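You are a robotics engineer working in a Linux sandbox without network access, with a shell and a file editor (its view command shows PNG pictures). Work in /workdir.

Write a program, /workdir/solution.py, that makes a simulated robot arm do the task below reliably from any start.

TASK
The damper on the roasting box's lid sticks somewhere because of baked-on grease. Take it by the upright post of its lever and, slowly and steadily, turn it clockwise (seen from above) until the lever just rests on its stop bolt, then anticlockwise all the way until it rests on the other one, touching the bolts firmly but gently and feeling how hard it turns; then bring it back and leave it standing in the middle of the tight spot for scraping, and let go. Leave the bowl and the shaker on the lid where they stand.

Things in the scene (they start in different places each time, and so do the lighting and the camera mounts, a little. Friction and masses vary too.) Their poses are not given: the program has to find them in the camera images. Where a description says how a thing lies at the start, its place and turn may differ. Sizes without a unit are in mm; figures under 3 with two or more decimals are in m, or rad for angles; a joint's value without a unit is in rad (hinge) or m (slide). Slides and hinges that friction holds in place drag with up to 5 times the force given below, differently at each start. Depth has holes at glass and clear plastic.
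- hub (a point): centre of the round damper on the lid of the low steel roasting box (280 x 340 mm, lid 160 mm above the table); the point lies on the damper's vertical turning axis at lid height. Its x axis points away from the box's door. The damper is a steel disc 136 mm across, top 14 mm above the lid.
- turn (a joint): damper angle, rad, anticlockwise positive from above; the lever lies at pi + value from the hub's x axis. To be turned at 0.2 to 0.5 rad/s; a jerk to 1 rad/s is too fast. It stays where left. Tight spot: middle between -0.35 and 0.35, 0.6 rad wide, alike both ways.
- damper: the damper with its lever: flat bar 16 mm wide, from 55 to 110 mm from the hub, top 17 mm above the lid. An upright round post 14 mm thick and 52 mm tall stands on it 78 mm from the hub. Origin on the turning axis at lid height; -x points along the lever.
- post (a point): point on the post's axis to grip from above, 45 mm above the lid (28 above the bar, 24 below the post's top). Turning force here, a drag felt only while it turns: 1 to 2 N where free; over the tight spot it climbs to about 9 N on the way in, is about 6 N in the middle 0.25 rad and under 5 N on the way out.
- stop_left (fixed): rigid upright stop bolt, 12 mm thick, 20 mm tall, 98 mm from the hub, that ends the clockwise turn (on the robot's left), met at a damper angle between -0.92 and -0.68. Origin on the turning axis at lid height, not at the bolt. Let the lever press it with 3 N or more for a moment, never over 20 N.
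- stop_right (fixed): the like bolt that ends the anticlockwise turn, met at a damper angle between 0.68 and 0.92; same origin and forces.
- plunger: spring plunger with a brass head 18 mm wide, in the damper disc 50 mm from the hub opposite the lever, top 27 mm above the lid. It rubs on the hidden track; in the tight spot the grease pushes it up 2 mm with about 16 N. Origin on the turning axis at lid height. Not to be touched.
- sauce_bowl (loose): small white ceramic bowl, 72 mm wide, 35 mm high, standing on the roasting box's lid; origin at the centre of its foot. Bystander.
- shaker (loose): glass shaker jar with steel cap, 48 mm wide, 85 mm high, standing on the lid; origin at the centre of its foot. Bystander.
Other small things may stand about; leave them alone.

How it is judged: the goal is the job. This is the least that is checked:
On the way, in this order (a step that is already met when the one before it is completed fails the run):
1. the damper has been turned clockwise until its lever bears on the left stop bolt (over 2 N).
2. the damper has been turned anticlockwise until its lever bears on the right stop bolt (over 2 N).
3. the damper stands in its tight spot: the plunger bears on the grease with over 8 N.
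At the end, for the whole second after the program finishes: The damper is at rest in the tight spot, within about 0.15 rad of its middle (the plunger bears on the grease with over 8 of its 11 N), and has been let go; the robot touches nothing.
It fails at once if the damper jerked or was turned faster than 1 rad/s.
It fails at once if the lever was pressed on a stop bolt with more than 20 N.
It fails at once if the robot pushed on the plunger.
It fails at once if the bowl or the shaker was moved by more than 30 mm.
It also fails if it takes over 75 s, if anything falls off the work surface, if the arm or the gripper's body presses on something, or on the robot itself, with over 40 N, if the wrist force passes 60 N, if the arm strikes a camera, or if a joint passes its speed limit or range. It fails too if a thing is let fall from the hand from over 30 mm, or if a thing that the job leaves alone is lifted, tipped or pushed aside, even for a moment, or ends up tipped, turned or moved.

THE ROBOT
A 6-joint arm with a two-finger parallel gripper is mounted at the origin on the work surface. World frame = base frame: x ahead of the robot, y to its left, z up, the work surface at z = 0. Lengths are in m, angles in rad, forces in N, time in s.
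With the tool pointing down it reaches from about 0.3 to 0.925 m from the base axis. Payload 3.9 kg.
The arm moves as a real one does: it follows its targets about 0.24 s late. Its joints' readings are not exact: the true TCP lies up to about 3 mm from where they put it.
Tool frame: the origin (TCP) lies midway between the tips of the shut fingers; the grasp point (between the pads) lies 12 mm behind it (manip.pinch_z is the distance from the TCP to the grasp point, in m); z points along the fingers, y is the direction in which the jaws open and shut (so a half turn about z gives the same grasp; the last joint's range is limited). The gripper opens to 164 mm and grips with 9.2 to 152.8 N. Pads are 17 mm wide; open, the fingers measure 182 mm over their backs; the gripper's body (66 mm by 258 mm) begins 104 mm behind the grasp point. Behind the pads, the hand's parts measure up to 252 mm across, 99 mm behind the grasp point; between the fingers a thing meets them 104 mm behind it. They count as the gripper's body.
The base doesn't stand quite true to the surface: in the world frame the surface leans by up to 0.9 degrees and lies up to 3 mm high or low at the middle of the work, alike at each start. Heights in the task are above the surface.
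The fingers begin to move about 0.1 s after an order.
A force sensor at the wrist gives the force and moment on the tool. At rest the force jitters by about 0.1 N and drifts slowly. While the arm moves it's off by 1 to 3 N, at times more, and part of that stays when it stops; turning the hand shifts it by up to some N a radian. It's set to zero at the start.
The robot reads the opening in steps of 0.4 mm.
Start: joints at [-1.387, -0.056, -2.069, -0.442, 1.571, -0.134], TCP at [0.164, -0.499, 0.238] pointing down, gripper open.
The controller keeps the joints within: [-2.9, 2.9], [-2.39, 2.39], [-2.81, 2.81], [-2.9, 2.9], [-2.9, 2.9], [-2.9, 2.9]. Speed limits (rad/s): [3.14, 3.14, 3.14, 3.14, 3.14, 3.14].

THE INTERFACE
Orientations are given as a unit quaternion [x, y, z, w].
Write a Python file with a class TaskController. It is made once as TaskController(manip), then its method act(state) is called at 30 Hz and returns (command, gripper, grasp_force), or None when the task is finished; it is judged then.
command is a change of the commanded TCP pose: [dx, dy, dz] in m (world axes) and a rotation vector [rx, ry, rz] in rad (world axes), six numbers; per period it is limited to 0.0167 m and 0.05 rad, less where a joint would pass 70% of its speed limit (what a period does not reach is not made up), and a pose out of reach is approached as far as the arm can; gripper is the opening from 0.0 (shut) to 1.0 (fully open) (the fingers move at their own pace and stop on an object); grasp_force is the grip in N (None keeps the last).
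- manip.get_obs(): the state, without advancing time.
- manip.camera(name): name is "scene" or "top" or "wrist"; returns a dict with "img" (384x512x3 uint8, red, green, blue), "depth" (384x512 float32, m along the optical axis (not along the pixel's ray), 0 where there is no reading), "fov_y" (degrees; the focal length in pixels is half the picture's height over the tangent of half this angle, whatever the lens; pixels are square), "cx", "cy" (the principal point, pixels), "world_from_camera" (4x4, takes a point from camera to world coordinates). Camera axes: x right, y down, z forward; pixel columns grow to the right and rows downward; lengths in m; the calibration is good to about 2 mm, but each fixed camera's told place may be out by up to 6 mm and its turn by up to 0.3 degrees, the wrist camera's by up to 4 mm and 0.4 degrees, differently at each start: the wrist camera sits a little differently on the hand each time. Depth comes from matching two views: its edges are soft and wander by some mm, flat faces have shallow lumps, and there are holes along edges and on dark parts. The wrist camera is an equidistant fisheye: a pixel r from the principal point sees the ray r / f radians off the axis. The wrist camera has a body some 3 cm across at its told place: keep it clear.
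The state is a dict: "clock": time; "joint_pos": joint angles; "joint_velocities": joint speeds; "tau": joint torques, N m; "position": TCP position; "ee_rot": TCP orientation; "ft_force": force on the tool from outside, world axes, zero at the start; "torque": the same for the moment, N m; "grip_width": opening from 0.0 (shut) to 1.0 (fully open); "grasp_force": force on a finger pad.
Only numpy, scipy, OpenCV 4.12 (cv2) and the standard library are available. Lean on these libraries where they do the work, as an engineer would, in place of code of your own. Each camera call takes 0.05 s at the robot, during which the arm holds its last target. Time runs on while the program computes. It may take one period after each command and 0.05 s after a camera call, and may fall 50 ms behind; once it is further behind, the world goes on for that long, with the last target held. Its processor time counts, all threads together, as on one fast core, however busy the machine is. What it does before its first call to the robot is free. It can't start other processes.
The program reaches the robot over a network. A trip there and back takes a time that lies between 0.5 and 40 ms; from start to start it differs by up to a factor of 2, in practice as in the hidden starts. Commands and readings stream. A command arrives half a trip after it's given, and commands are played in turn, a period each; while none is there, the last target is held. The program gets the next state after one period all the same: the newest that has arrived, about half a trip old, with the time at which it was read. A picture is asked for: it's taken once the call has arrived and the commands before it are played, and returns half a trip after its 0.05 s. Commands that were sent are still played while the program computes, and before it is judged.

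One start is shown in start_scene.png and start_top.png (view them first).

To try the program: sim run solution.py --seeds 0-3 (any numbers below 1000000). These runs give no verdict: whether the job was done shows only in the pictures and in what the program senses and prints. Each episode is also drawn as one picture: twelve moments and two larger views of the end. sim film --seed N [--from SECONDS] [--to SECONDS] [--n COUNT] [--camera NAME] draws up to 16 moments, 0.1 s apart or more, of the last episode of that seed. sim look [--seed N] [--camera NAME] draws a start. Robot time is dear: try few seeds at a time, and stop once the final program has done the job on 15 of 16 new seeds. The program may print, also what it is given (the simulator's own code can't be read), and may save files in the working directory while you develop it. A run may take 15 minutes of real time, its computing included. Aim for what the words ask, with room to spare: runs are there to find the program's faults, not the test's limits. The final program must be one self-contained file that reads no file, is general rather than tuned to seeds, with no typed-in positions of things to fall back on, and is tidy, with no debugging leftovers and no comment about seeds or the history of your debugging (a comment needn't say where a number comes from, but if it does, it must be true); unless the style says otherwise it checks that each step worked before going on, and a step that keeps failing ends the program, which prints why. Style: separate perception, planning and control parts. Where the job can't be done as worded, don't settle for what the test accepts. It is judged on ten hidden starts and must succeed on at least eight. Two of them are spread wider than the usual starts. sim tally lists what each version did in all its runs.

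View /workdir/start_scene.png

View /workdir/start_top.png

```bash
cd /workdir; ls -la; sim --help; sim run --help; sim look --help; sim film --help; python3 -V; nproc
```

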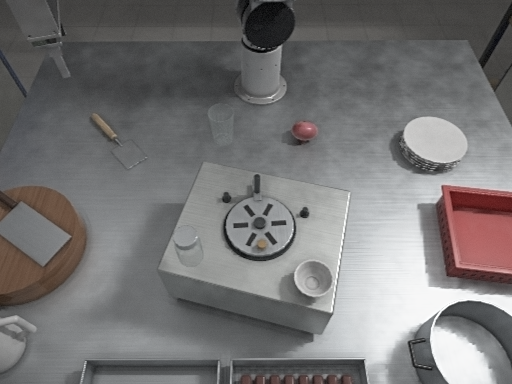

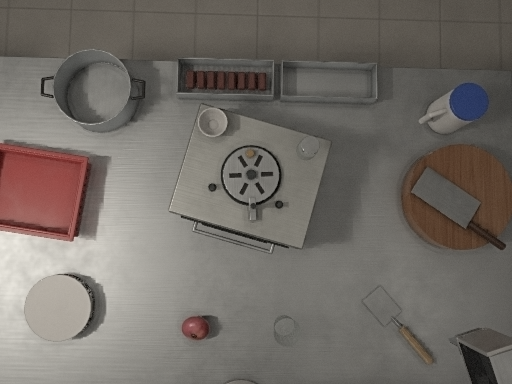

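```text
total 496
drwxr-xr-x  3 agent agent   4096 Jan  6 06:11 .
drwxr-xr-x 23 root  root    4096 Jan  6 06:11 ..
drwxr-xr-x  2 agent agent   4096 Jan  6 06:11 pics
-rw-r--r--  1 agent agent 248589 Jan  1  1970 start_scene.png
-rw-r--r--  1 agent agent 242944 Jan  1  1970 start_top.png
usage: sim [-h] {run,look,film,tally} ...

positional arguments:
  {run,look,film,tally}

options:
  -h, --help            show this help message and exit
usage: sim run [-h] [--seeds SEEDS] [--film] program

positional arguments:
  program

options:
  -h, --help     show this help message and exit
  --seeds SEEDS
  --film
usage: sim look [-h] [--seed SEED] [--camera CAMERA]

options:
  -h, --help       show this help message and exit
  --seed SEED
  --camera CAMERA
usage: sim film [-h] [--seed SEED] [--from START] [--to STOP] [--n N]
                [--camera CAMERA]

options:
  -h, --help       show this help message and exit
  --seed SEED
  --from START
  --to STOP
  --n N
  --camera CAMERA
Python 3.13.15
4
```

```bash
cd /workdir; ls pics; for s in 0 1 2; do sim look --seed $s; done; sim look --seed 0 --camera wrist; ls pics; python3 -c "import cv2, scipy, numpy; print(cv2.__version__, scipy.__version__, numpy.__version__)"; python3 -c "import matplotlib"
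```

```text
picture: /workdir/pics/look_1.png
picture: /workdir/pics/look_2.png
picture: /workdir/pics/look_3.png
picture: /workdir/pics/look_4.png
look_1.png
look_2.png
look_3.png
look_4.png
4.12.0 1.16.1 2.3.5
Traceback (most recent call last):
  File "<string>", line 1, in <module>
    import matplotlib
ModuleNotFoundError: No module named 'matplotlib'
```

View /workdir/pics/look_1.png

View /workdir/pics/look_2.png

View /workdir/pics/look_4.png

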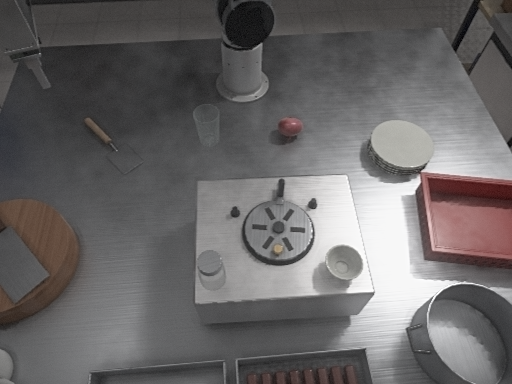

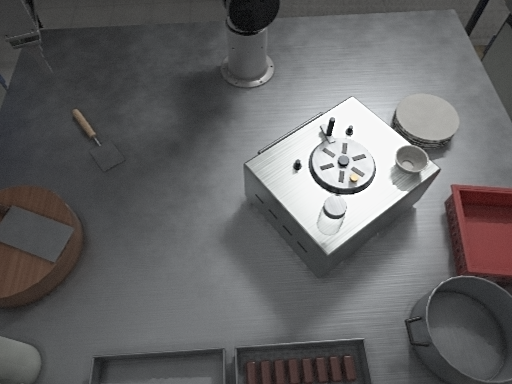

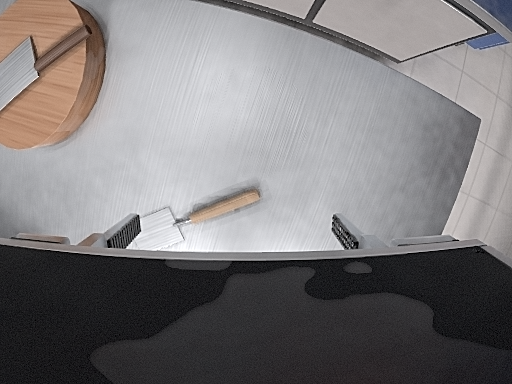

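```bash
cd /workdir; mkdir -p data; cat > cap.py <<'E'
import pickle, time, os, numpy as np
class TaskController:
    def __init__(s, manip):
        s.m=manip
    def act(s, st):
        d={n:s.m.camera(n) for n in ('top','scene','wrist')}
        d['state']=st
        n=len(os.listdir('/workdir/data'))
        pickle.dump(d,open(f'/workdir/data/start_{time.time_ns()}.pkl','wb'))
        print(st, s.m.pinch_z, [a for a in dir(s.m) if not a.startswith('_')])
        for k in ('top','scene','wrist'): print(k,{a:b for a,b in d[k].items() if a not in('img','depth')})
        return None
E
time sim run cap.py --seeds 0-7 | head -120; ls data
```

```text
seed 0: ran (1.63 s, 0.1 s of it while the program computed)
  peaks (forces smoothed over 0.04 s; joint_speed as a share of its limit): {'wrist_N': 0.04, 'joint_speed': 0.0}
  printed:
    {'clock': 0.0, 'joint_pos': array([-1.38722657, -0.05624137, -2.06949322, -0.44136605,  1.57079905,
           -0.13427127]), 'joint_velocities': array([ 0.00073623, -0.00085696, -0.00185999, -0.00133869, -0.00137129,
           -0.00041983]), 'tau': array([-6.96384569e-02, -3.07685087e+01,  2.96521655e+01, -7.83505918e+00,
            3.46501580e-03,  5.66263466e-03]), 'position': array([ 0.16395157, -0.49833362,  0.23804948]), 'ee_rot': array([ 8.10097546e-01, -5.86294866e-01, -3.93621406e-04, -3.76562432e-04]), 'ft_force': array([0., 0., 0.]), 'torque': array([-5.19305724e-05, -7.30679744e-04,  4.41995776e-04]), 'grasp_force': 0.0, 'grip_width': 0.9994879921979763} 0.0115 ['MotionError', 'camera', 'get_obs', 'pinch_z']
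    top {'fov_y': 41.6570684657372, 'cx': 254.39386310754153, 'cy': 195.3673875628135, 'world_from_camera': array([[ 0.01105865, -0.99409903,  0.10791119,  0.45150926],
           [-0.99991427, -0.01023708,  0.00816441, -0.02209315],
           [-0.00701153, -0.10799223, -0.99412701,  1.36960699],
           [ 0.        ,  0.        ,  0.        ,  1.        ]])}
    scene {'fov_y': 52.56885695294918, 'cx': 251.89502621213015, 'cy': 196.65890562878494, 'world_from_camera': array([[ 0.082593  ,  0.83735967, -0.54037688,  0.98912587],
           [ 0.99650356, -0.06252987,  0.05541359, -0.06063332],
           [ 0.01261141, -0.54306426, -0.83959643,  0.86883787],
           [ 0.        ,  0.        ,  0.        ,  1.        ]])}
    wrist {'fov_y': 65.70646984690485, 'cx': 251.72826339825224, 'cy': 189.32268190787653, 'world_from_camera': array([[-9.50036612e-01, -3.03428793e-01, -7.32216019e-02,
             1.74732144e-01],
           [-3.12138317e-01,  9.23281585e-01,  2.23876722e-01,
            -5.82207013e-01],
           [-3.26486754e-04,  2.35546350e-01, -9.71863062e-01,
             4.71132820e-01],
           [ 0.00000000e+00,  0.00000000e+00,  0.00000000e+00,
             1.00000000e+00]])}
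seed 1: ran (1.6 s, 0.09 s of it while the program computed)
  peaks (forces smoothed over 0.04 s; joint_speed as a share of its limit): {'wrist_N': 0.04, 'joint_speed': 0.0}
  printed:
    {'clock': 0.0, 'joint_pos': array([-1.38719328, -0.05621087, -2.06953964, -0.44139918,  1.57080846,
           -0.13418323]), 'joint_velocities': array([-0.00012017, -0.00025326, -0.00167733, -0.0008748 ,  0.00101182,
            0.00066076]), 'tau': array([-6.65718301e-02, -3.07870526e+01,  2.96591646e+01, -7.83295907e+00,
            1.90918636e-02,  1.31750317e-02]), 'position': array([ 0.16396875, -0.49831564,  0.23801575]), 'ee_rot': array([ 8.10081484e-01, -5.86317038e-01, -4.06262536e-04, -3.95037950e-04]), 'ft_force': array([0., 0., 0.]), 'torque': array([0.00846899, 0.00564567, 0.00319121]), 'grasp_force': 0.0, 'grip_width': 0.9994879921979763} 0.0115 ['MotionError', 'camera', 'get_obs', 'pinch_z']
    top {'fov_y': 41.6570684657372, 'cx': 254.39386310754153, 'cy': 195.3673875628135, 'world_from_camera': array([[ 1.42728121e-02, -9.93650006e-01,  1.11606235e-01,
             4.50862751e-01],
           [-9.99717537e-01, -1.63024052e-02, -1.72938769e-02,
            -1.29742662e-03],
           [ 1.90035110e-02, -1.11327878e-01, -9.93602018e-01,
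             1.35163254e+00],
           [ 0.00000000e+00,  0.00000000e+00,  0.00000000e+00,
             1.00000000e+00]])}
    scene {'fov_y': 52.56885695294918, 'cx': 251.89502621213015, 'cy': 196.65890562878494, 'world_from_camera': array([[ 0.05923475,  0.86562656, -0.49717391,  0.97327689],
           [ 0.99824078, -0.05264641,  0.02727097, -0.03988864],
           [-0.00256795, -0.49791466, -0.86722223,  0.86941894],
           [ 0.        ,  0.        ,  0.        ,  1.        ]])}
    wrist {'fov_y': 65.70646984690485, 'cx': 251.72826339825224, 'cy': 189.32268190787653, 'world_from_camera': array([[-9.50036635e-01, -3.03428665e-01, -7.32218449e-02,
             1.74734000e-01],
           [-3.12138249e-01,  9.23281204e-01,  2.23878385e-01,
            -5.82207040e-01],
           [-3.26766269e-04,  2.35548006e-01, -9.71862660e-01,
             4.71130988e-01],
           [ 0.00000000e+00,  0.00000000e+00,  0.00000000e+00,
             1.00000000e+00]])}
seed 2: ran (1.67 s, 0.13 s of it while the program computed)
  peaks (forces smoothed over 0.04 s; joint_speed as a share of its limit): {'wrist_N': 0.04, 'joint_speed': 0.0}
  printed:
    {'clock': 0.0, 'joint_pos': array([-1.38714849, -0.05620973, -2.06951823, -0.44136916,  1.57077225,
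           -0.13415653]), 'joint_velocities': array([-0.00027461, -0.00102647,  0.00016775, -0.00037643,  0.00041174,
           -0.00133046]), 'tau': array([-6.95876550e-02, -3.07995180e+01,  2.96516129e+01, -7.83534110e+00,
            4.74818964e-03, -1.01805328e-02]), 'position': array([ 0.16398031, -0.49831089,  0.23802012]), 'ee_rot': array([ 8.10086792e-01, -5.86309698e-01, -4.22292862e-04, -3.85271988e-04]), 'ft_force': array([0., 0., 0.]), 'torque': array([-0.00013001,  0.00123036,  0.00092781]), 'grasp_force': 0.0, 'grip_width': 0.9994879921979763} 0.0115 ['MotionError', 'camera', 'get_obs', 'pinch_z']
    top {'fov_y': 41.6570684657372, 'cx': 254.39386310754153, 'cy': 195.3673875628135, 'world_from_camera': array([[ 0.00234875, -0.99447806,  0.10491844,  0.44868208],
           [-0.99929854,  0.00158724,  0.03741546, -0.02996374],
           [-0.03737538, -0.10493273, -0.99377674,  1.35268916],
           [ 0.        ,  0.        ,  0.        ,  1.        ]])}
    scene {'fov_y': 52.56885695294918, 'cx': 251.89502621213015, 'cy': 196.65890562878494, 'world_from_camera': array([[ 0.0644718 ,  0.85328638, -0.51744153,  0.96164516],
           [ 0.99775632, -0.04574102,  0.04888853, -0.03435957],
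           [ 0.01804761, -0.51943249, -0.85432088,  0.86354738],
           [ 0.        ,  0.        ,  0.        ,  1.        ]])}
    wrist {'fov_y': 65.70646984690485, 'cx': 251.72826339825224, 'cy': 189.32268190787653, 'world_from_camera': array([[-9.50036646e-01, -3.03428820e-01, -7.32210548e-02,
             1.74737682e-01],
           [-3.12138215e-01,  9.23282158e-01,  2.23874498e-01,
            -5.82205178e-01],
           [-3.26281149e-04,  2.35544066e-01, -9.71863615e-01,
             4.71131754e-01],
           [ 0.00000000e+00,  0.00000000e+00,  0.00000000e+00,
             1.00000000e+00]])}
seed 3: ran (1.82 s, 0.28 s of it while the program computed)
  peaks (forces smoothed over 0.04 s; joint_speed as a share of its limit): {'wrist_N': 0.04, 'joint_speed': 0.0}
  printed:
    {'clock': 0.0, 'joint_pos': array([-1.38718077, -0.05621572, -2.06955147, -0.44137294,  1.57085325,
           -0.13420077]), 'joint_velocities': array([-0.00047856,  0.0001472 , -0.00048426, -0.00012991, -0.00058332,
           -0.00103963]), 'tau': array([-8.14235866e-02, -3.08204611e+01,  2.96484270e+01, -7.81947577e+00,
            1.14213932e-02, -2.02192611e-03]), 'position': array([ 0.16398601, -0.49829805,  0.238006  ]), 'ee_rot': array([ 8.10090279e-01, -5.86304869e-01, -4.02855604e-04, -4.22717520e-04]), 'ft_force': array([0., 0., 0.]), 'torque': array([-0.00666717,  0.00104426,  0.00508255]), 'grasp_force': 0.0, 'grip_width': 0.9994879921979763} 0.0115 ['MotionError', 'camera', 'get_obs', 'pinch_z']
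    top {'fov_y': 41.6570684657372, 'cx': 254.39386310754153, 'cy': 195.3673875628135, 'world_from_camera': array([[ 0.01491668, -0.99761144,  0.06744553,  0.47759829],
           [-0.99981963, -0.01408865,  0.01273607, -0.03369722],
           [-0.01175544, -0.06762334, -0.99764167,  1.38556534],
           [ 0.        ,  0.        ,  0.        ,  1.        ]])}
    scene {'fov_y': 52.56885695294918, 'cx': 251.89502621213015, 'cy': 196.65890562878494, 'world_from_camera': array([[ 0.02666399,  0.84561465, -0.53312746,  0.97865262],
           [ 0.99963802, -0.02064155,  0.0172558 , -0.03457417],
           [ 0.00358718, -0.53339458, -0.84585894,  0.86422152],
           [ 0.        ,  0.        ,  0.        ,  1.        ]])}
    wrist {'fov_y': 65.70646984690485, 'cx': 251.72826339825224, 'cy': 189.32268190787653, 'world_from_camera': array([[-9.50036663e-01, -3.03428973e-01, -7.32201948e-02,
             1.74733775e-01],
           [-3.12138162e-01,  9.23283199e-01,  2.23870278e-01,
            -5.82205701e-01],
           [-3.25752661e-04,  2.35539788e-01, -9.71864652e-01,
             4.71136599e-01],
           [ 0.00000000e+00,  0.00000000e+00,  0.00000000e+00,
             1.00000000e+00]])}
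seed 4: ran (1.62 s, 0.11 s of it while the program computed)
  peaks (forces smoothed over 0.04 s; joint_speed as a share of its limit): {'wrist_N': 0.04, 'joint_speed': 0.0}
  printed:
    {'clock': 0.0, 'joint_pos': array([-1.38718544, -0.05620947, -2.06952763, -0.44134625,  1.5708154 ,
           -0.13420304]), 'joint_velocities': array([-1.84061057e-05, -1.78309185e-04, -9.72042655e-04, -1.37605898e-03,
           -9.10264275e-04, -1.25241558e-04]), 'tau': array([-7.20538742e-02, -3.08104902e+01,  2.96483637e+01, -7.82973313e+00,
           -7.89869585e-03, -7.73248459e-03]), 'position': array([ 0.16397278, -0.49830342,  0.23800978]), 'ee_rot': array([ 8.10089578e-01, -5.86305833e-01, -4.19195766e-04, -4.12144463e-04]), 'ft_force': array([0., 0., 0.]), 'torque': array([ 0.0011827 , -0.00221205,  0.01035131]), 'grasp_force': 0.0, 'grip_width': 0.9994879921979763} 0.0115 ['MotionError', 'camera', 'get_obs', 'pinch_z']
    top {'fov_y': 41.6570684657372, 'cx': 254.39386310754153, 'cy': 195.3673875628135, 'world_from_camera': array([[-0.02723114, -0.99389323,  0.1069332 ,  0.46756032],
           [-0.99958087,  0.02812508,  0.0068604 , -0.03063011],
           [-0.00982601, -0.10670156, -0.99424254,  1.37521794],
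           [ 0.        ,  0.        ,  0.        ,  1.        ]])}
    scene {'fov_y': 52.56885695294918, 'cx': 251.89502621213015, 'cy': 196.65890562878494, 'world_from_camera': array([[ 0.03206585,  0.80780526, -0.58857663,  1.00215036],
           [ 0.99933502, -0.01568531,  0.03291644, -0.04388657],
           [ 0.01735807, -0.58924073, -0.80777105,  0.85843951],
           [ 0.        ,  0.        ,  0.        ,  1.        ]])}
    wrist {'fov_y': 65.70646984690485, 'cx': 251.72826339825224, 'cy': 189.32268190787653, 'world_from_camera': array([[-9.50036612e-01, -3.03428793e-01, -7.32216019e-02,
             1.74733293e-01],
           [-3.12138317e-01,  9.23281585e-01,  2.23876722e-01,
            -5.82206572e-01],
           [-3.26486754e-04,  2.35546350e-01, -9.71863062e-01,
             4.71132175e-01],
           [ 0.00000000e+00,  0.00000000e+00,  0.00000000e+00,
             1.00000000e+00]])}
seed 5: ran (1.52 s)
start_1799216020919249095.pkl
start_1799216020987785545.pkl
start_1799216021273697672.pkl
start_1799216023612345135.pkl
start_1799216039437232671.pkl
start_1799216039928970402.pkl
start_1799216040203755712.pkl

real	0m54.855s
user	0m0.054s
sys	0m0.132s
```

```bash
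cd /workdir; ls data; cat > viz.py <<'E'
import pickle,glob,numpy as np,cv2
def cloud(c,fish=False):
    h,w=c['depth'].shape; f=h/2/np.tan(np.radians(c['fov_y'])/2)
    v,u=np.mgrid[:h,:w]; x=(u-c['cx'])/f; y=(v-c['cy'])/f
    if fish:
        r=np.hypot(x,y)+1e-9; k=np.tan(r)/r; x=x*k;y=y*k
    d=c['depth']; P=np.stack([x*d,y*d,d],-1); T=c['world_from_camera']
    return P@T[:3,:3].T+T[:3,3]
def col(z,lo,hi,valid):
    im=cv2.applyColorMap((np.clip((z-lo)/(hi-lo),0,1)*255).astype(np.uint8),cv2.COLORMAP_TURBO); im[~valid]=0; return im
if __name__=='__main__':
    rows=[]
    for fn in sorted(glob.glob('data/start*'))[:4]:
        d=pickle.load(open(fn,'rb')); r=[]
        for n in('top','scene'):
            c=d[n];P=cloud(c)
            m=(abs(P[...,2]-.16)<.012)&(c['depth']>0)
            m=cv2.morphologyEx(m.astype(np.uint8),cv2.MORPH_OPEN,np.ones((7,7)))
            k,l,s,ce=cv2.connectedComponentsWithStats(m); i=1+np.argmax(s[1:,4]); u,v=ce[i].astype(int)
            for im in (c['img'][...,::-1],col(P[...,2],.14,.24,c['depth']>0)):
                im=cv2.copyMakeBorder(im,100,100,100,100,0)[v:v+200,u:u+200]
                r.append(cv2.resize(im,None,fx=2,fy=2,interpolation=cv2.INTER_NEAREST))
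        rows.append(np.hstack(r))
    cv2.imwrite('v.png',np.vstack(rows))
E
python3 viz.py
```

View /workdir/v.png

```text
start_1799216020919249095.pkl
start_1799216020987785545.pkl
start_1799216021273697672.pkl
start_1799216023612345135.pkl
start_1799216039437232671.pkl
start_1799216039928970402.pkl
start_1799216040203755712.pkl
start_1799216042408562992.pkl
```

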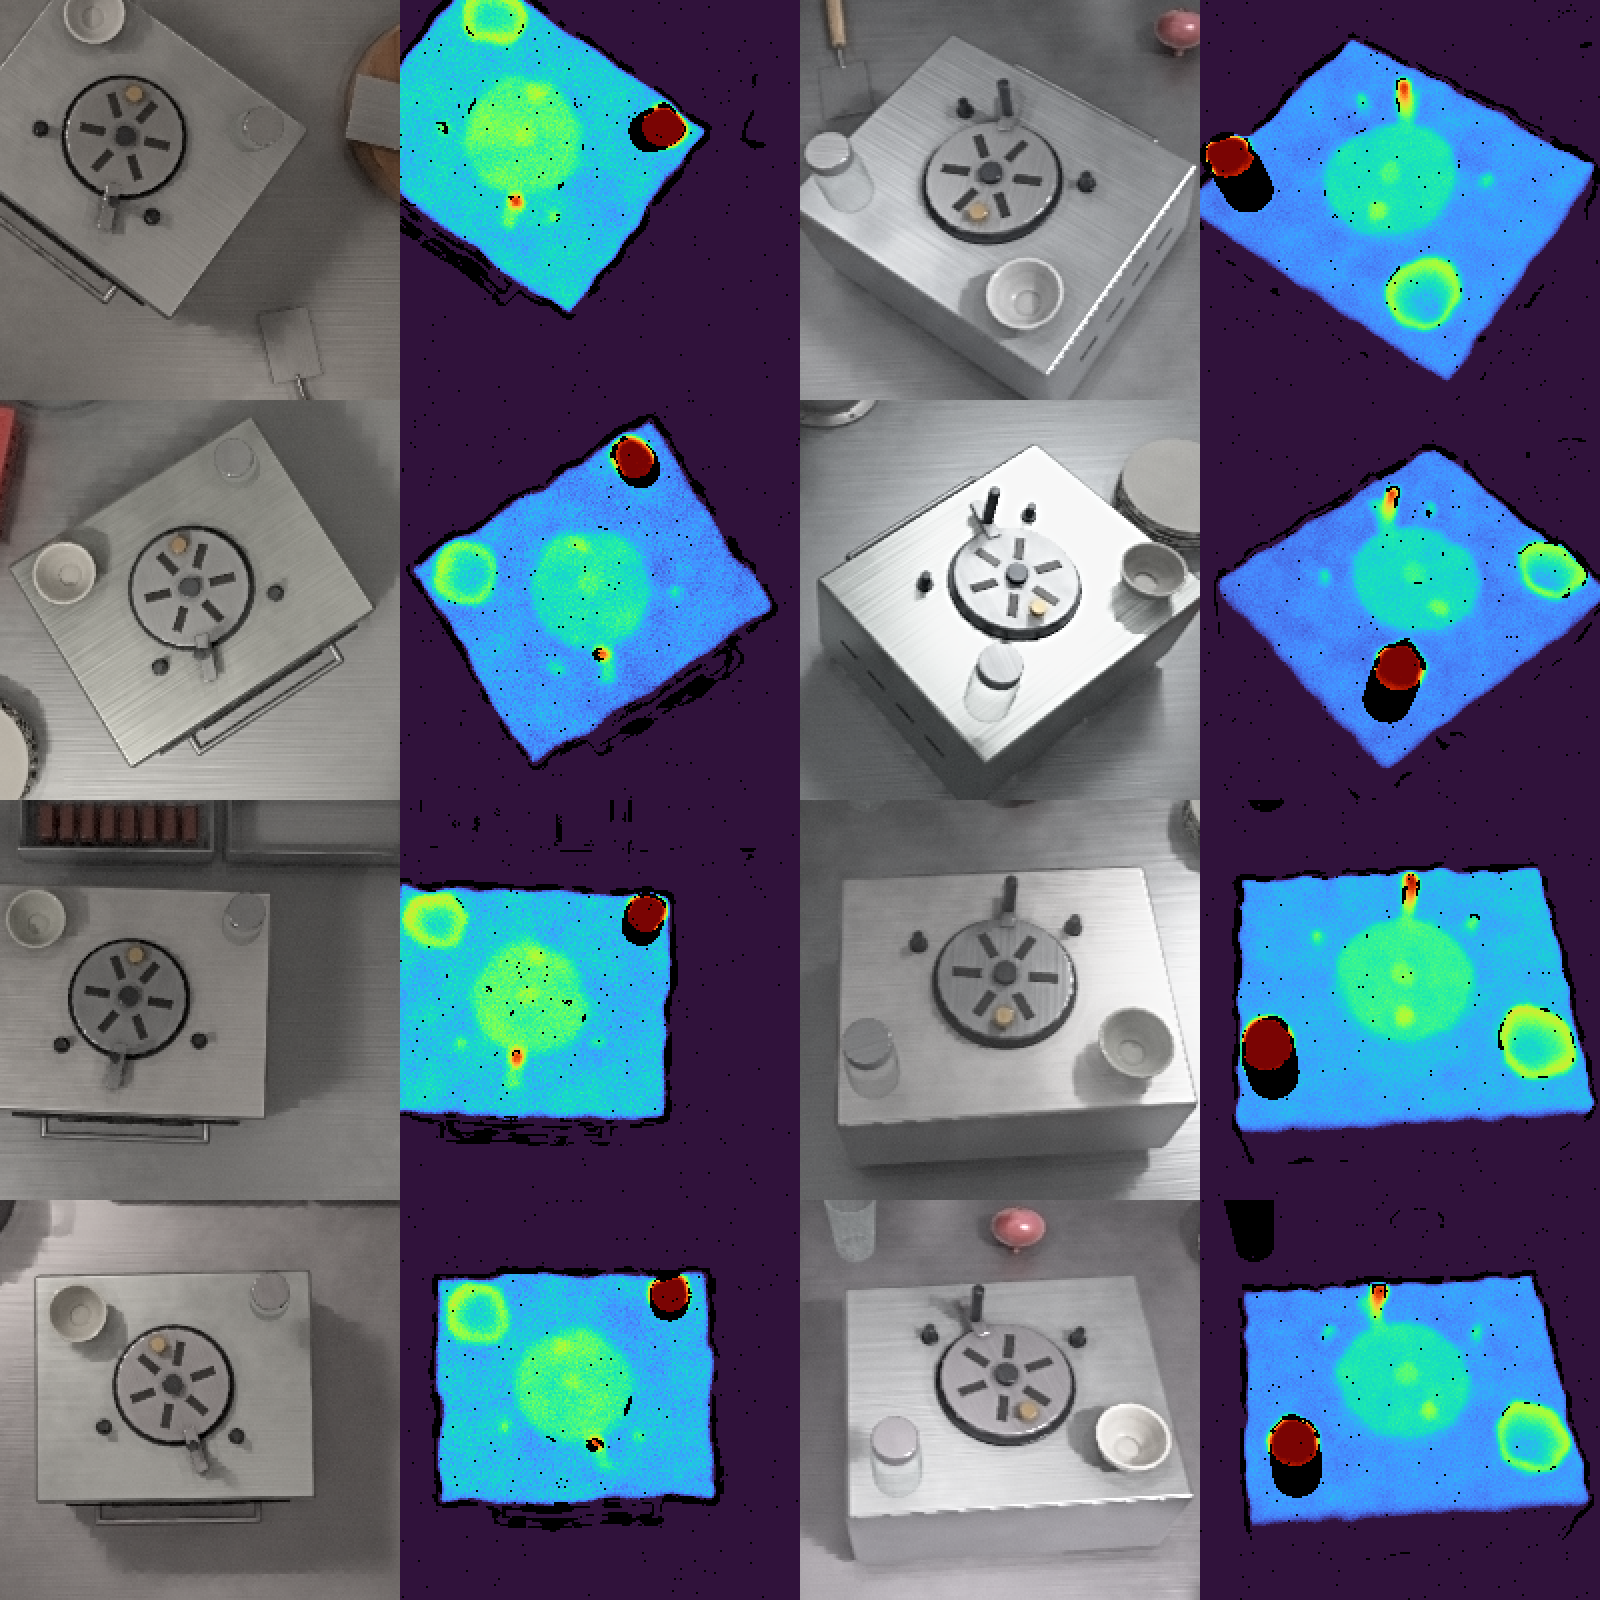

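```bash
cd /workdir; cat > perc0.py <<'E'
import numpy as np, cv2
from scipy.spatial.transform import Rotation as Rot
class View:
    def __init__(s,c,fish=False):
        s.img=c['img']; s.depth=c['depth']; s.T=c['world_from_camera']; s.fish=fish
        h,w=s.depth.shape; s.f=h/2/np.tan(np.radians(c['fov_y'])/2); s.c=np.array([c['cx'],c['cy']])
        v,u=np.mgrid[:h,:w]; x=(u-c['cx'])/s.f; y=(v-c['cy'])/s.f
        if fish:
            r=np.hypot(x,y)+1e-9; k=np.tan(r)/r; x=x*k;y=y*k
        d=s.depth; s.P=np.stack([x*d,y*d,d],-1)@s.T[:3,:3].T+s.T[:3,3]; s.valid=d>0
    def project(s,P):
        q=(P-s.T[:3,3])@s.T[:3,:3]; xy=q[...,:2]/q[...,2:]
        if s.fish:
            r=np.linalg.norm(xy,axis=-1,keepdims=True)+1e-9; xy=xy*np.arctan(r)/r
        return xy*s.f+s.c
def coarse(v):
    m=(abs(v.P[...,2]-.165)<.025)&v.valid
    m=cv2.morphologyEx(m.astype(np.uint8),cv2.MORPH_CLOSE,np.ones((3,3)))
    m=cv2.morphologyEx(m,cv2.MORPH_OPEN,np.ones((9,9)))
    k,l,s,ce=cv2.connectedComponentsWithStats(m); i=1+np.argmax(s[1:,4])
    p=v.P[(l==i)&v.valid]
    A=np.c_[p[:,:2],np.ones(len(p))]; co=np.array([0,0,np.median(p[:,2])])
    for t in(.007,.005,.004):
        k=abs(A@co-p[:,2])<t; co=np.linalg.lstsq(A[k],p[k,2],rcond=None)[0]
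    c=np.array(cv2.minAreaRect(p[:,:2].astype(np.float32))[0])
    p=v.P[v.valid]; h=p[:,2]-p[:,:2]@co[:2]-co[2]
    for _ in range(6):
        k=(np.linalg.norm(p[:,:2]-c,axis=1)<.075)&(h>.007)&(h<.03); c=p[k,:2].mean(0)
    r=np.linalg.norm(p[:,:2]-c,axis=1); k=(abs(r-.078)<.018)&(h>.035)&(h<.08)
    post=np.median(p[k,:2],0)
    return np.r_[c,c@co[:2]+co[2]],post,co,k.sum()
if __name__=='__main__':
    import pickle,glob
    np.set_printoptions(precision=4,suppress=True)
    for fn in sorted(glob.glob('data/start*')):
        d=pickle.load(open(fn,'rb'))
        for n in('top','scene'):
            h,p,co,k=coarse(View(d[n])); q=h[:2]-p
            print(n,h,p,np.hypot(*q).round(4),np.arctan2(q[1],q[0]).round(3),co,k)
E
python3 perc0.py
sed '/^if __name__/,$d' perc0.py > dry.py; cat >> dry.py <<'E'
import pickle
def down(yaw): return Rot.from_euler('z',yaw)*Rot.from_euler('x',np.pi)
class TaskController:
    def __init__(s,m): s.m=m; s.g=None; s.log=[]; s.shots=[]; s.grip=1.; s.tag=''
    def act(s,st):
        s.st=st
        if s.g is None:
            s.p=st['position'].copy(); s.R=Rot.from_quat(st['ee_rot']); s.g=s.run()
        s.log.append(dict(st,cp=s.p.copy(),cq=s.R.as_quat(),tag=s.tag))
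        try: p,R=next(s.g)
        except StopIteration:
            pickle.dump((s.log,s.shots,s.hub),open(f'/workdir/data/dry_{s.hub[0]:.3f}_{s.hub[1]:.3f}.pkl','wb')); return None
        c=np.r_[p-s.p,(R*s.R.inv()).as_rotvec()]; s.p=p; s.R=R
        return c,s.grip,20.
    def move(s,p,R,T):
        p0=s.p;R0=s.R;rv=(R*R0.inv()).as_rotvec(); n=int(T*30)
        for i in range(1,n+1):
            t=i/n; u=t*t*(3-2*t); yield p0+(p-p0)*u,Rot.from_rotvec(rv*u)*R0
    def wait(s,T):
        for i in range(int(T*30)): yield s.p,s.R
    def run(s):
        hub,post,co,k=coarse(View(s.m.camera('scene'))); s.hub=hub
        q=hub[:2]-post; a0=np.arctan2(q[1],q[0])
        def pose(a,z): return np.r_[hub[:2]-.078*np.array([np.cos(a),np.sin(a)]),hub[2]+z],down(a)
        s.grip=.3
        yield from s.move(s.p+[0,0,.1],s.R,1)
        yield from s.move(*pose(a0,.15),3.)
        yield from s.wait(.7); s.shots.append((s.m.camera('wrist'),s.st))
        yield from s.move(*pose(a0,.095),1.)
        yield from s.wait(.7); s.shots.append((s.m.camera('wrist'),s.st))
        a=a0
        for b in (a0-.8,a0+.8,a0):
            s.tag='arc'; n=int(abs(b-a)/.3*30)
            for i in range(1,n+1): yield pose(a+(b-a)*i/n,.095)
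            a=b; s.tag='rest'
            yield from s.wait(1); s.shots.append((s.m.camera('wrist'),s.st))
E
sim run dry.py --seeds 0-1
```

```text
top [ 0.54   -0.1194  0.1682] [ 0.4638 -0.1089] 0.0769 -0.137 [0.0017 0.0057 0.168 ] 30
scene [ 0.5375 -0.1207  0.1593] [ 0.4597 -0.1038] 0.0796 -0.213 [-0.0031  0.0088  0.162 ] 65
top [0.4916 0.1892 0.1598] [0.4174 0.1661] 0.0777 0.302 [0.0019 0.0098 0.157 ] 24
scene [0.5008 0.183  0.1573] [0.4234 0.1608] 0.0805 0.279 [-0.0012  0.0066  0.1567] 54
top [0.6241 0.0322 0.1669] [0.5507 0.0428] 0.0741 -0.143 [-0.0032  0.0064  0.1687] 36
scene [0.6275 0.0307 0.1638] [0.5491 0.0432] 0.0794 -0.157 [-0.0038  0.0106  0.1658] 61
top [0.5585 0.0594 0.1654] [0.4895 0.0283] 0.0757 0.423 [-0.0011  0.0082  0.1655] 12
scene [0.5616 0.0608 0.1597] [0.487  0.0364] 0.0785 0.315 [0.0001 0.0048 0.1593] 66
top [ 0.4982 -0.1008  0.1615] [ 0.4222 -0.0774] 0.0795 -0.3 [0.0033 0.0045 0.1604] 27
scene [ 0.5049 -0.1     0.1647] [ 0.4278 -0.0772] 0.0804 -0.288 [-0.0012  0.0086  0.1662] 54
top [0.5028 0.1019 0.1605] [0.433  0.0689] 0.0771 0.442 [0.0019 0.0079 0.1588] 31
scene [0.5067 0.1005 0.1682] [0.4316 0.0692] 0.0814 0.396 [-0.0037  0.0033  0.1697] 53
top [0.5768 0.0068 0.1636] [0.5034 0.0002] 0.0736 0.09 [0.003  0.0074 0.1618] 25
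scene [0.5853 0.0053 0.1646] [ 0.5039 -0.0018] 0.0817 0.087 [-0.0062  0.0038  0.1682] 66
top [ 0.5168 -0.0726  0.1664] [ 0.444  -0.0908] 0.0751 0.244 [0.0014 0.0079 0.1663] 27
scene [ 0.5238 -0.0699  0.1644] [ 0.4437 -0.0901] 0.0826 0.247 [-0.0057  0.0069  0.1679] 74
seed 0: ran (22.17 s, 0.33 s of it while the program computed)
  peaks (forces smoothed over 0.04 s; joint_speed as a share of its limit): {'wrist_N': 1.06, 'joint_speed': 0.25}
seed 1: ran (22.09 s, 0.31 s of it while the program computed)
  peaks (forces smoothed over 0.04 s; joint_speed as a share of its limit): {'wrist_N': 1.12, 'joint_speed': 0.33}
seed 0 drawn, picture: /workdir/pics/film_10_0.png
seed 1 drawn, picture: /workdir/pics/film_10_1.png
2 run
```

```bash
cd /workdir; cat > plot.py <<'E'
import numpy as np,cv2
COL=[(0,0,220),(0,160,0),(220,0,0),(0,160,220),(160,0,160),(100,100,100)]
def plot(series,title='',W=750,H=260,ylim=None):
    im=np.full((H,W,3),255,np.uint8)
    X=np.concatenate([np.asarray(s[0],float) for s in series]);Y=np.concatenate([np.asarray(s[1],float) for s in series])
    x0,x1=X.min(),X.max();y0,y1=ylim or (Y.min(),Y.max()+1e-9)
    fx=lambda x:50+(x-x0)/(x1-x0)*(W-60); fy=lambda y:H-20-(y-y0)/(y1-y0)*(H-40)
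    def ticks(a,b,n):
        st=10**np.floor(np.log10((b-a)/n)); st*=min(k for k in(1,2,5,10) if (b-a)/(st*k)<=n); return np.arange(np.ceil(a/st)*st,b,st)
    for t in ticks(x0,x1,16): cv2.line(im,(int(fx(t)),20),(int(fx(t)),H-20),(225,)*3); cv2.putText(im,f'{round(t,6):.3g}',(int(fx(t))-10,H-5),0,.38,(0,0,0))
    for t in ticks(y0,y1,10): cv2.line(im,(50,int(fy(t))),(W-10,int(fy(t))),(225,)*3); cv2.putText(im,f'{round(t,6):.3g}',(3,int(fy(t))+4),0,.38,(0,0,0))
    for i,s in enumerate(series): cv2.polylines(im,[np.c_[fx(np.asarray(s[0])),fy(np.asarray(s[1]))].astype(np.int32)],False,COL[i%6],1,cv2.LINE_AA)
    cv2.putText(im,title,(55,14),0,.45,(0,0,0)); return im
E
cat > a.py <<'E'
import pickle,glob
from plot import *; from viz import *
from scipy.spatial.transform import Rotation as Rot
cols=[];rows=[]
for fn in sorted(glob.glob('data/dry*')):
    log,shots,hub=pickle.load(open(fn,'rb'))
    g=lambda k:np.array([l[k] for l in log]); t=g('clock'); R=Rot.from_quat(g('ee_rot'))
    F=g('ft_force');M=g('torque')
    cols.append(np.vstack([plot([(t,x[:,i]) for i in range(x.shape[1])],n) for n,x in (('F world',F),('F tool',R.inv().apply(F)),('M tool',R.inv().apply(M)),('err mm',(g('cp')-g('position'))*1e3),('qd',g('joint_velocities')))]))
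    rows.append(np.hstack([shots[i][0]['img'][...,::-1] for i in(0,1,2)]))
    rows.append(np.hstack([col(cloud(shots[i][0],True)[...,2],.15,.24,shots[i][0]['depth']>0) for i in(0,1,2)]))
cv2.imwrite('v.png',np.hstack(cols));cv2.imwrite('w.png',np.vstack(rows))
E
python3 a.py
```

View /workdir/v.png

View /workdir/w.png

View /workdir/pics/film_10_0.png

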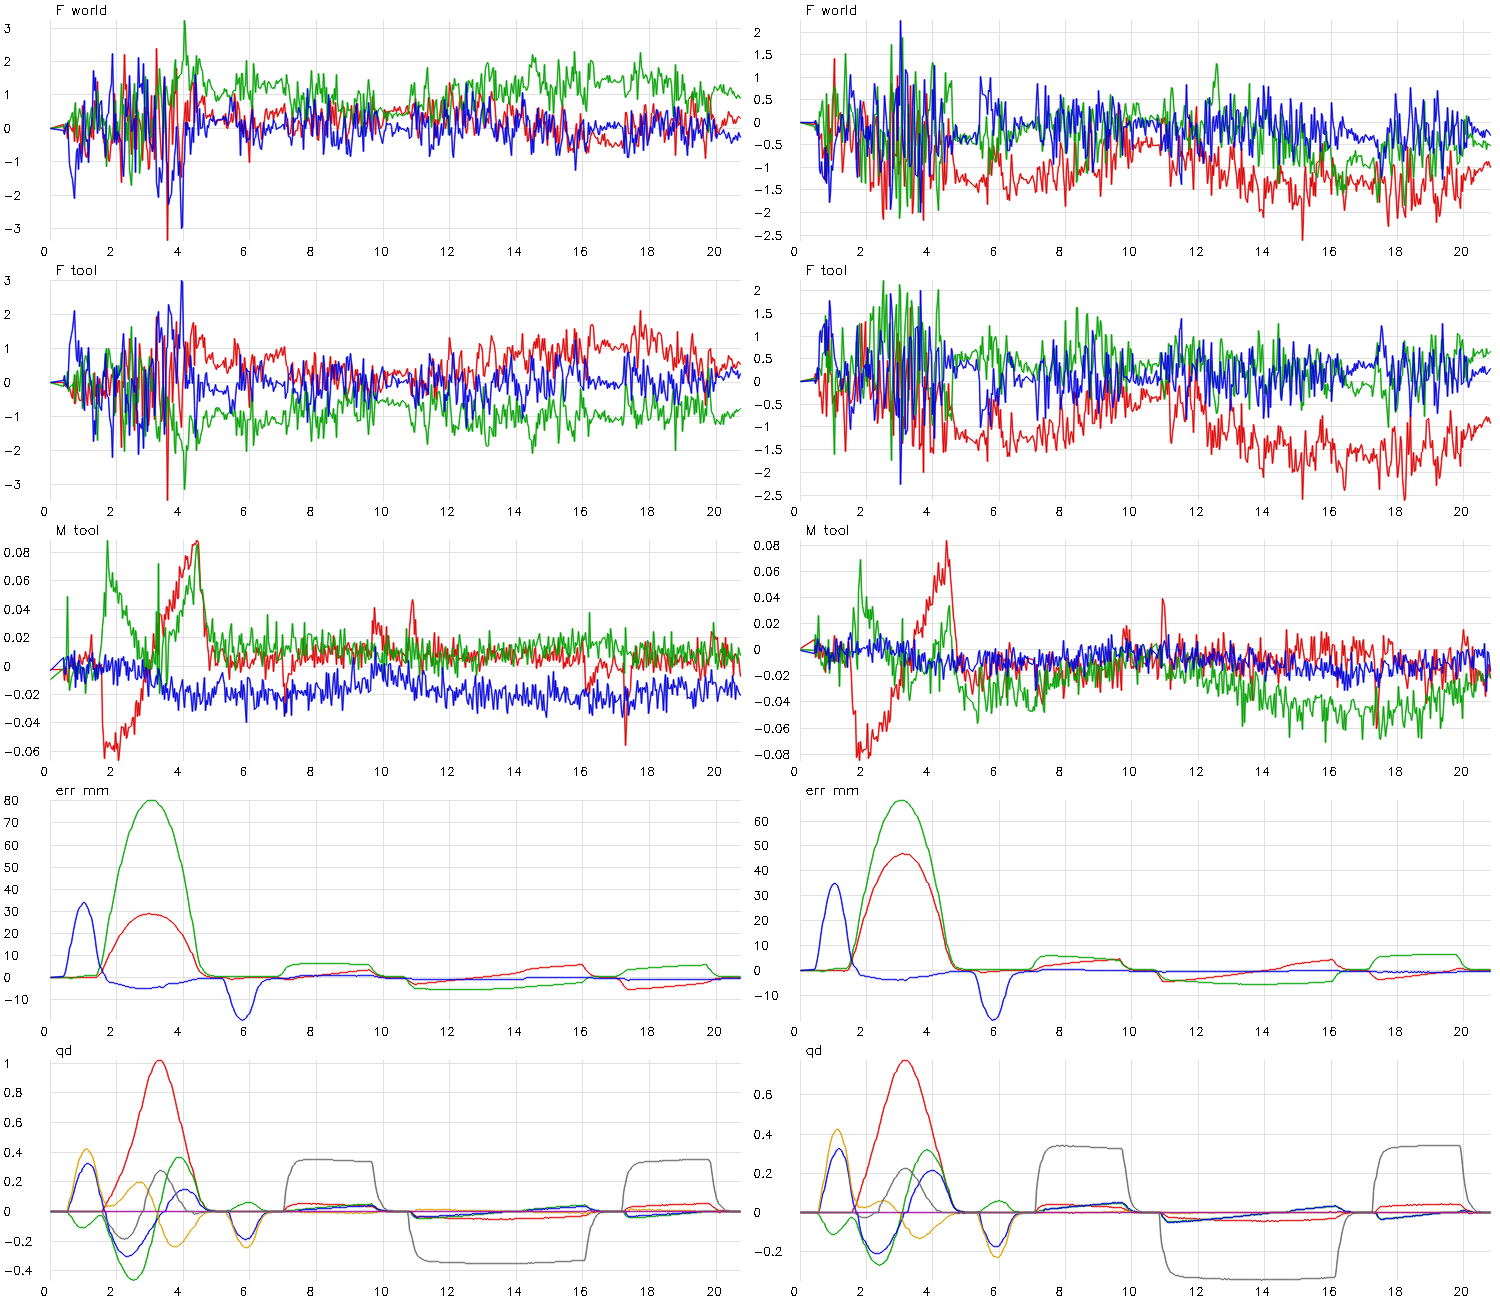

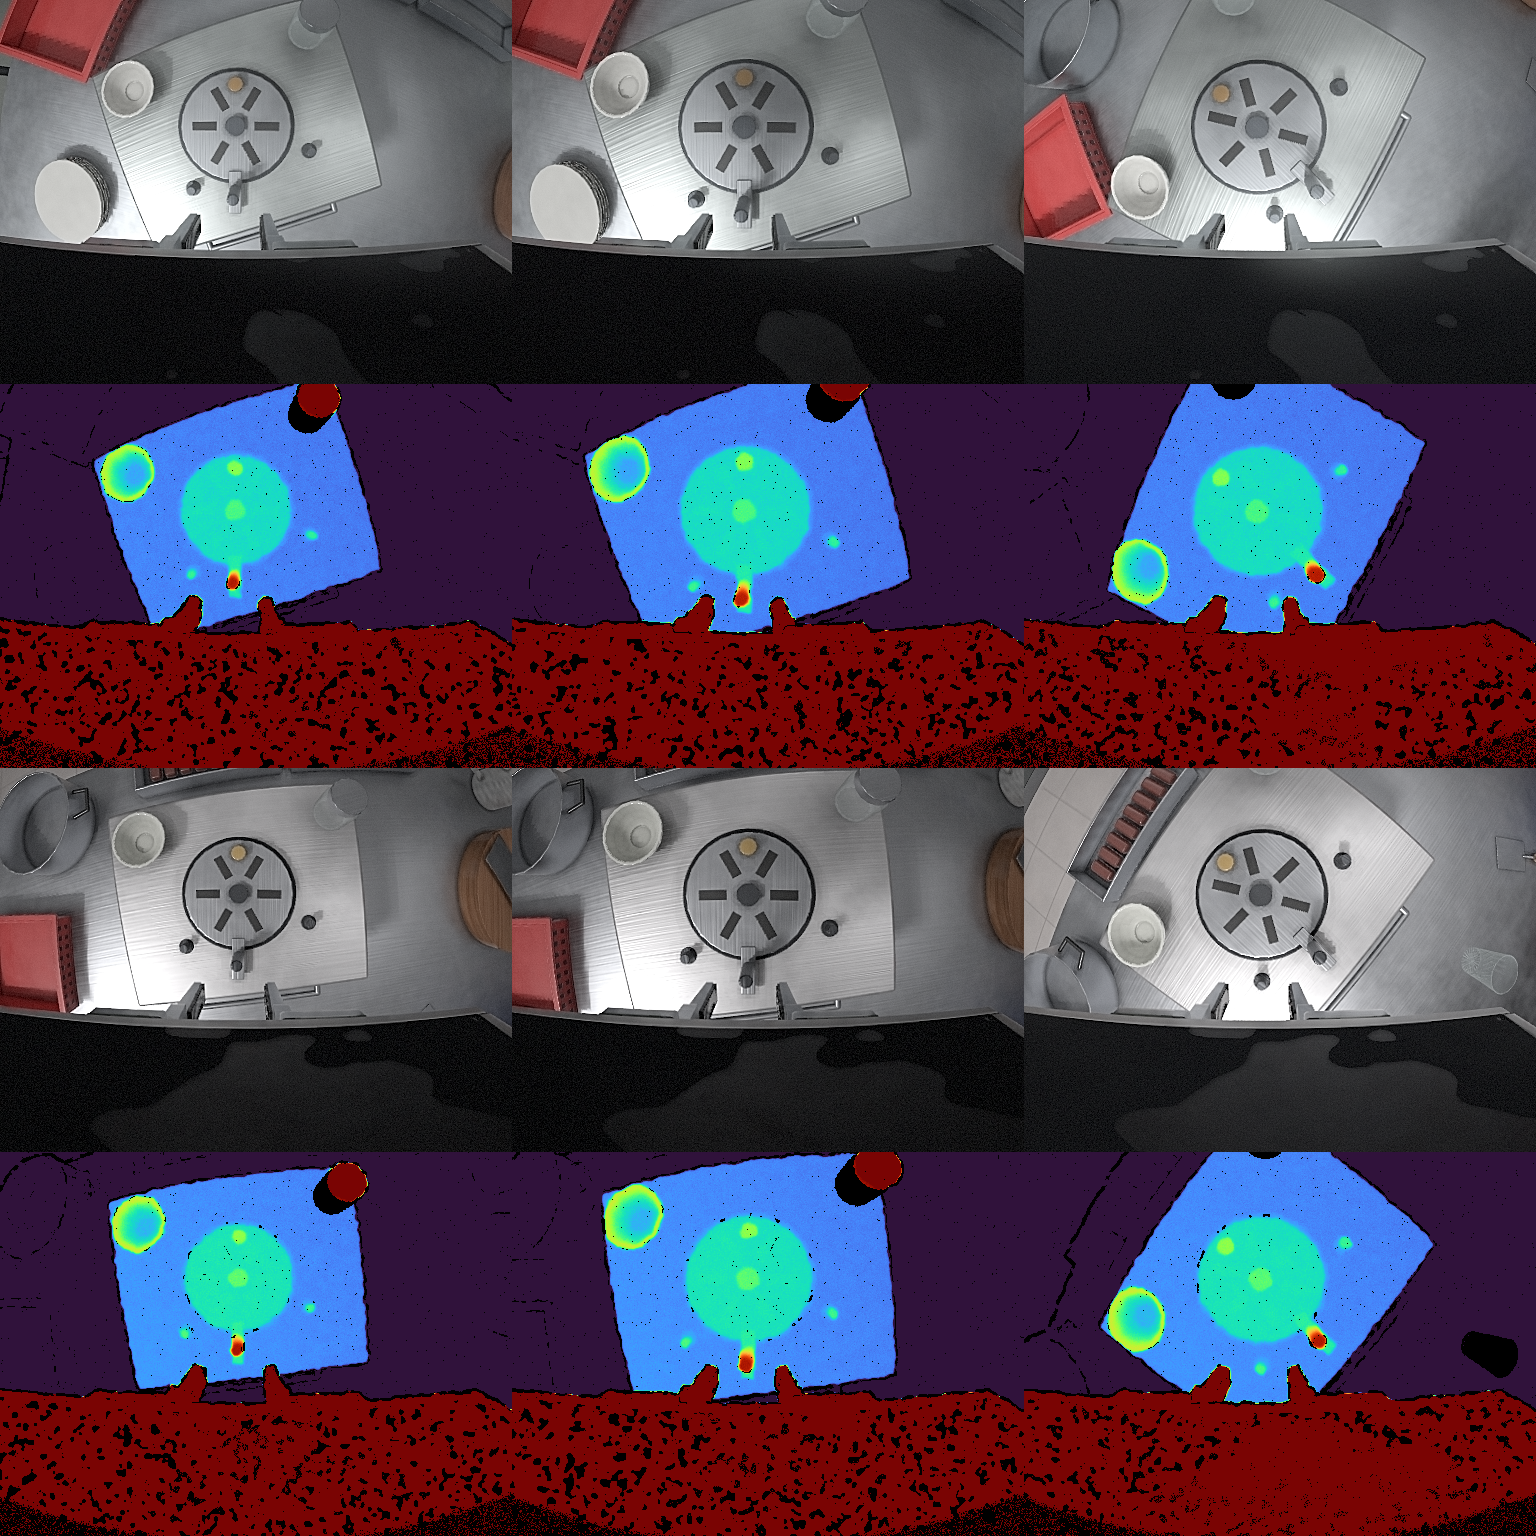

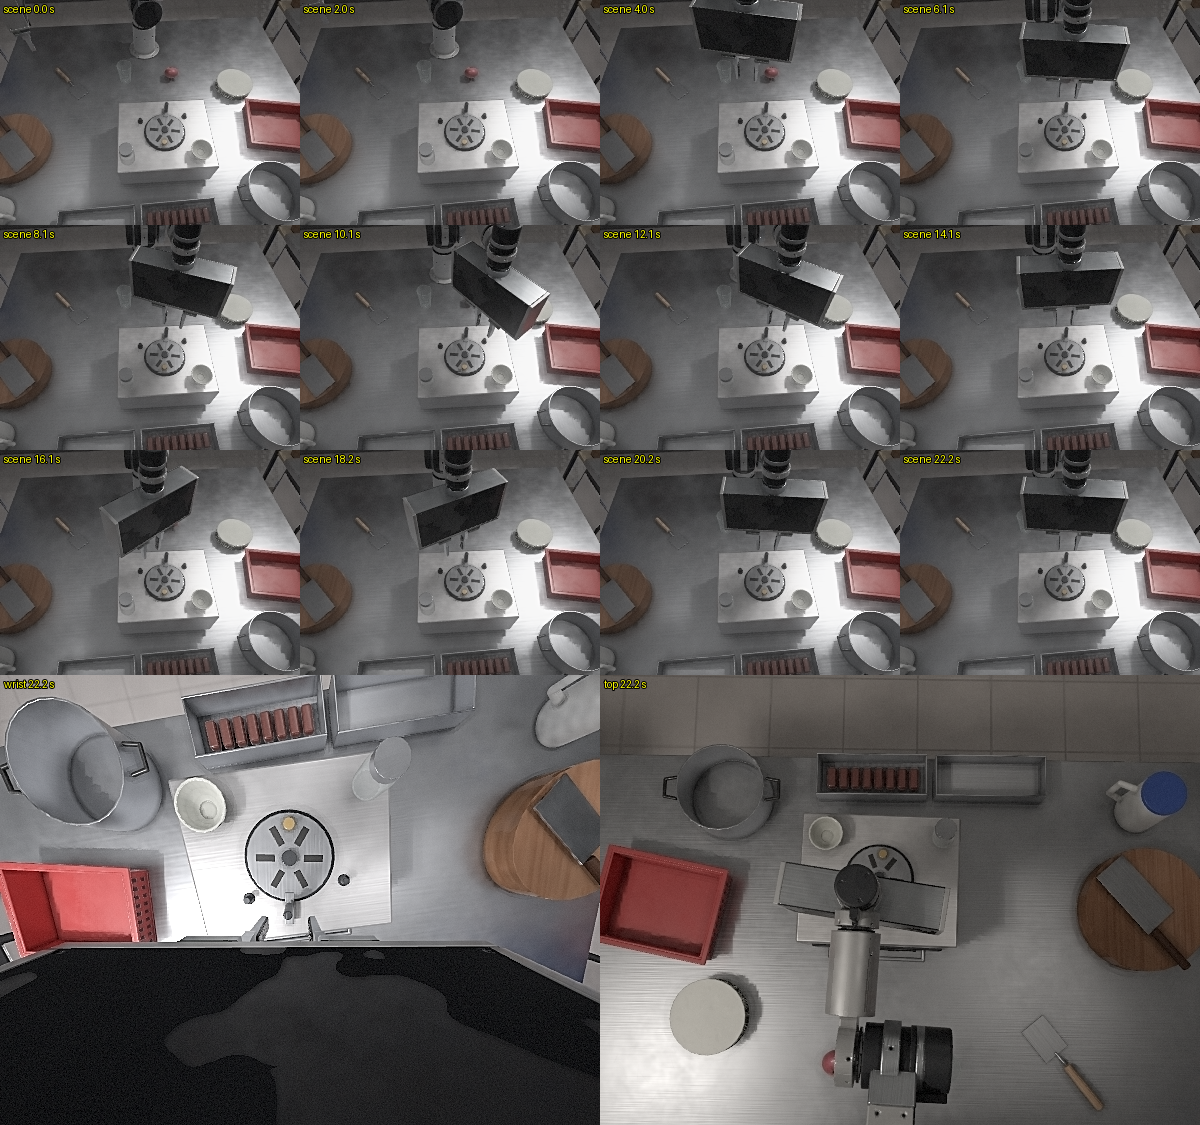

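```bash
cd /workdir; cat > a2.py <<'E'
import pickle,glob
from perc0 import *
from viz import col
np.set_printoptions(precision=4,suppress=True,linewidth=150)
rows=[]
for fn in sorted(glob.glob('data/dry*')):
    log,shots,hub=pickle.load(open(fn,'rb'))
    for i,(c,st) in enumerate(shots):
        v=View(c,True); h,p,co,k=coarse(v); q=h[:2]-p
        print(h,p,np.hypot(*q).round(4),np.arctan2(q[1],q[0]).round(3),co,k)
        if i in(1,2):
            a=np.linspace(-np.pi,np.pi,720,endpoint=False)[None]+np.arctan2(q[1],q[0])+np.pi; r=np.arange(0,.125,.0005)[:,None]
            X=h[0]+r*np.cos(a);Y=h[1]+r*np.sin(a);Z=co[0]*X+co[1]*Y+co[2]
            uv=v.project(np.stack([X,Y,Z+.014],-1)).astype(np.float32)
            H=(v.P[...,2]-v.P[...,:2]@co[:2]-co[2]).astype(np.float32)
            rows.append(np.hstack([cv2.remap(v.img[...,::-1].copy(),uv,None,cv2.INTER_LINEAR),cv2.remap(col(H,-.005,.075,v.valid),uv,None,cv2.INTER_NEAREST)]))
cv2.imwrite('v.png',np.vstack(rows))
E
python3 a2.py
```

View /workdir/v.png

```text
[0.4959 0.1851 0.1645] [0.4236 0.1651] 0.075 0.27 [-0.0038  0.0045  0.1655] 176
[0.4961 0.185  0.1643] [0.423  0.1651] 0.0758 0.265 [-0.0039  0.0045  0.1655] 297
[0.4984 0.1859 0.1644] [0.4263 0.1675] 0.0744 0.25 [-0.0022  0.0064  0.1643] 319
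[0.4949 0.1829 0.164 ] [0.4239 0.1621] 0.074 0.285 [-0.004   0.0017  0.1657] 355
[0.4963 0.185  0.1644] [0.4237 0.1652] 0.0752 0.267 [-0.0037  0.0044  0.1654] 330
[0.6248 0.0315 0.1664] [0.5517 0.0424] 0.0739 -0.149 [-0.0029  0.0096  0.1679] 195
[0.6247 0.0311 0.1659] [0.5509 0.0422] 0.0746 -0.149 [-0.003   0.0097  0.1675] 285
[0.6249 0.0329 0.1659] [0.5528 0.0449] 0.0731 -0.164 [0.0021 0.0089 0.1643] 289
[0.6255 0.0295 0.1656] [0.5528 0.0402] 0.0734 -0.147 [-0.0074  0.0066  0.17  ] 280
[0.6247 0.031  0.1659] [0.551  0.0425] 0.0746 -0.154 [-0.0028  0.0096  0.1674] 303
```

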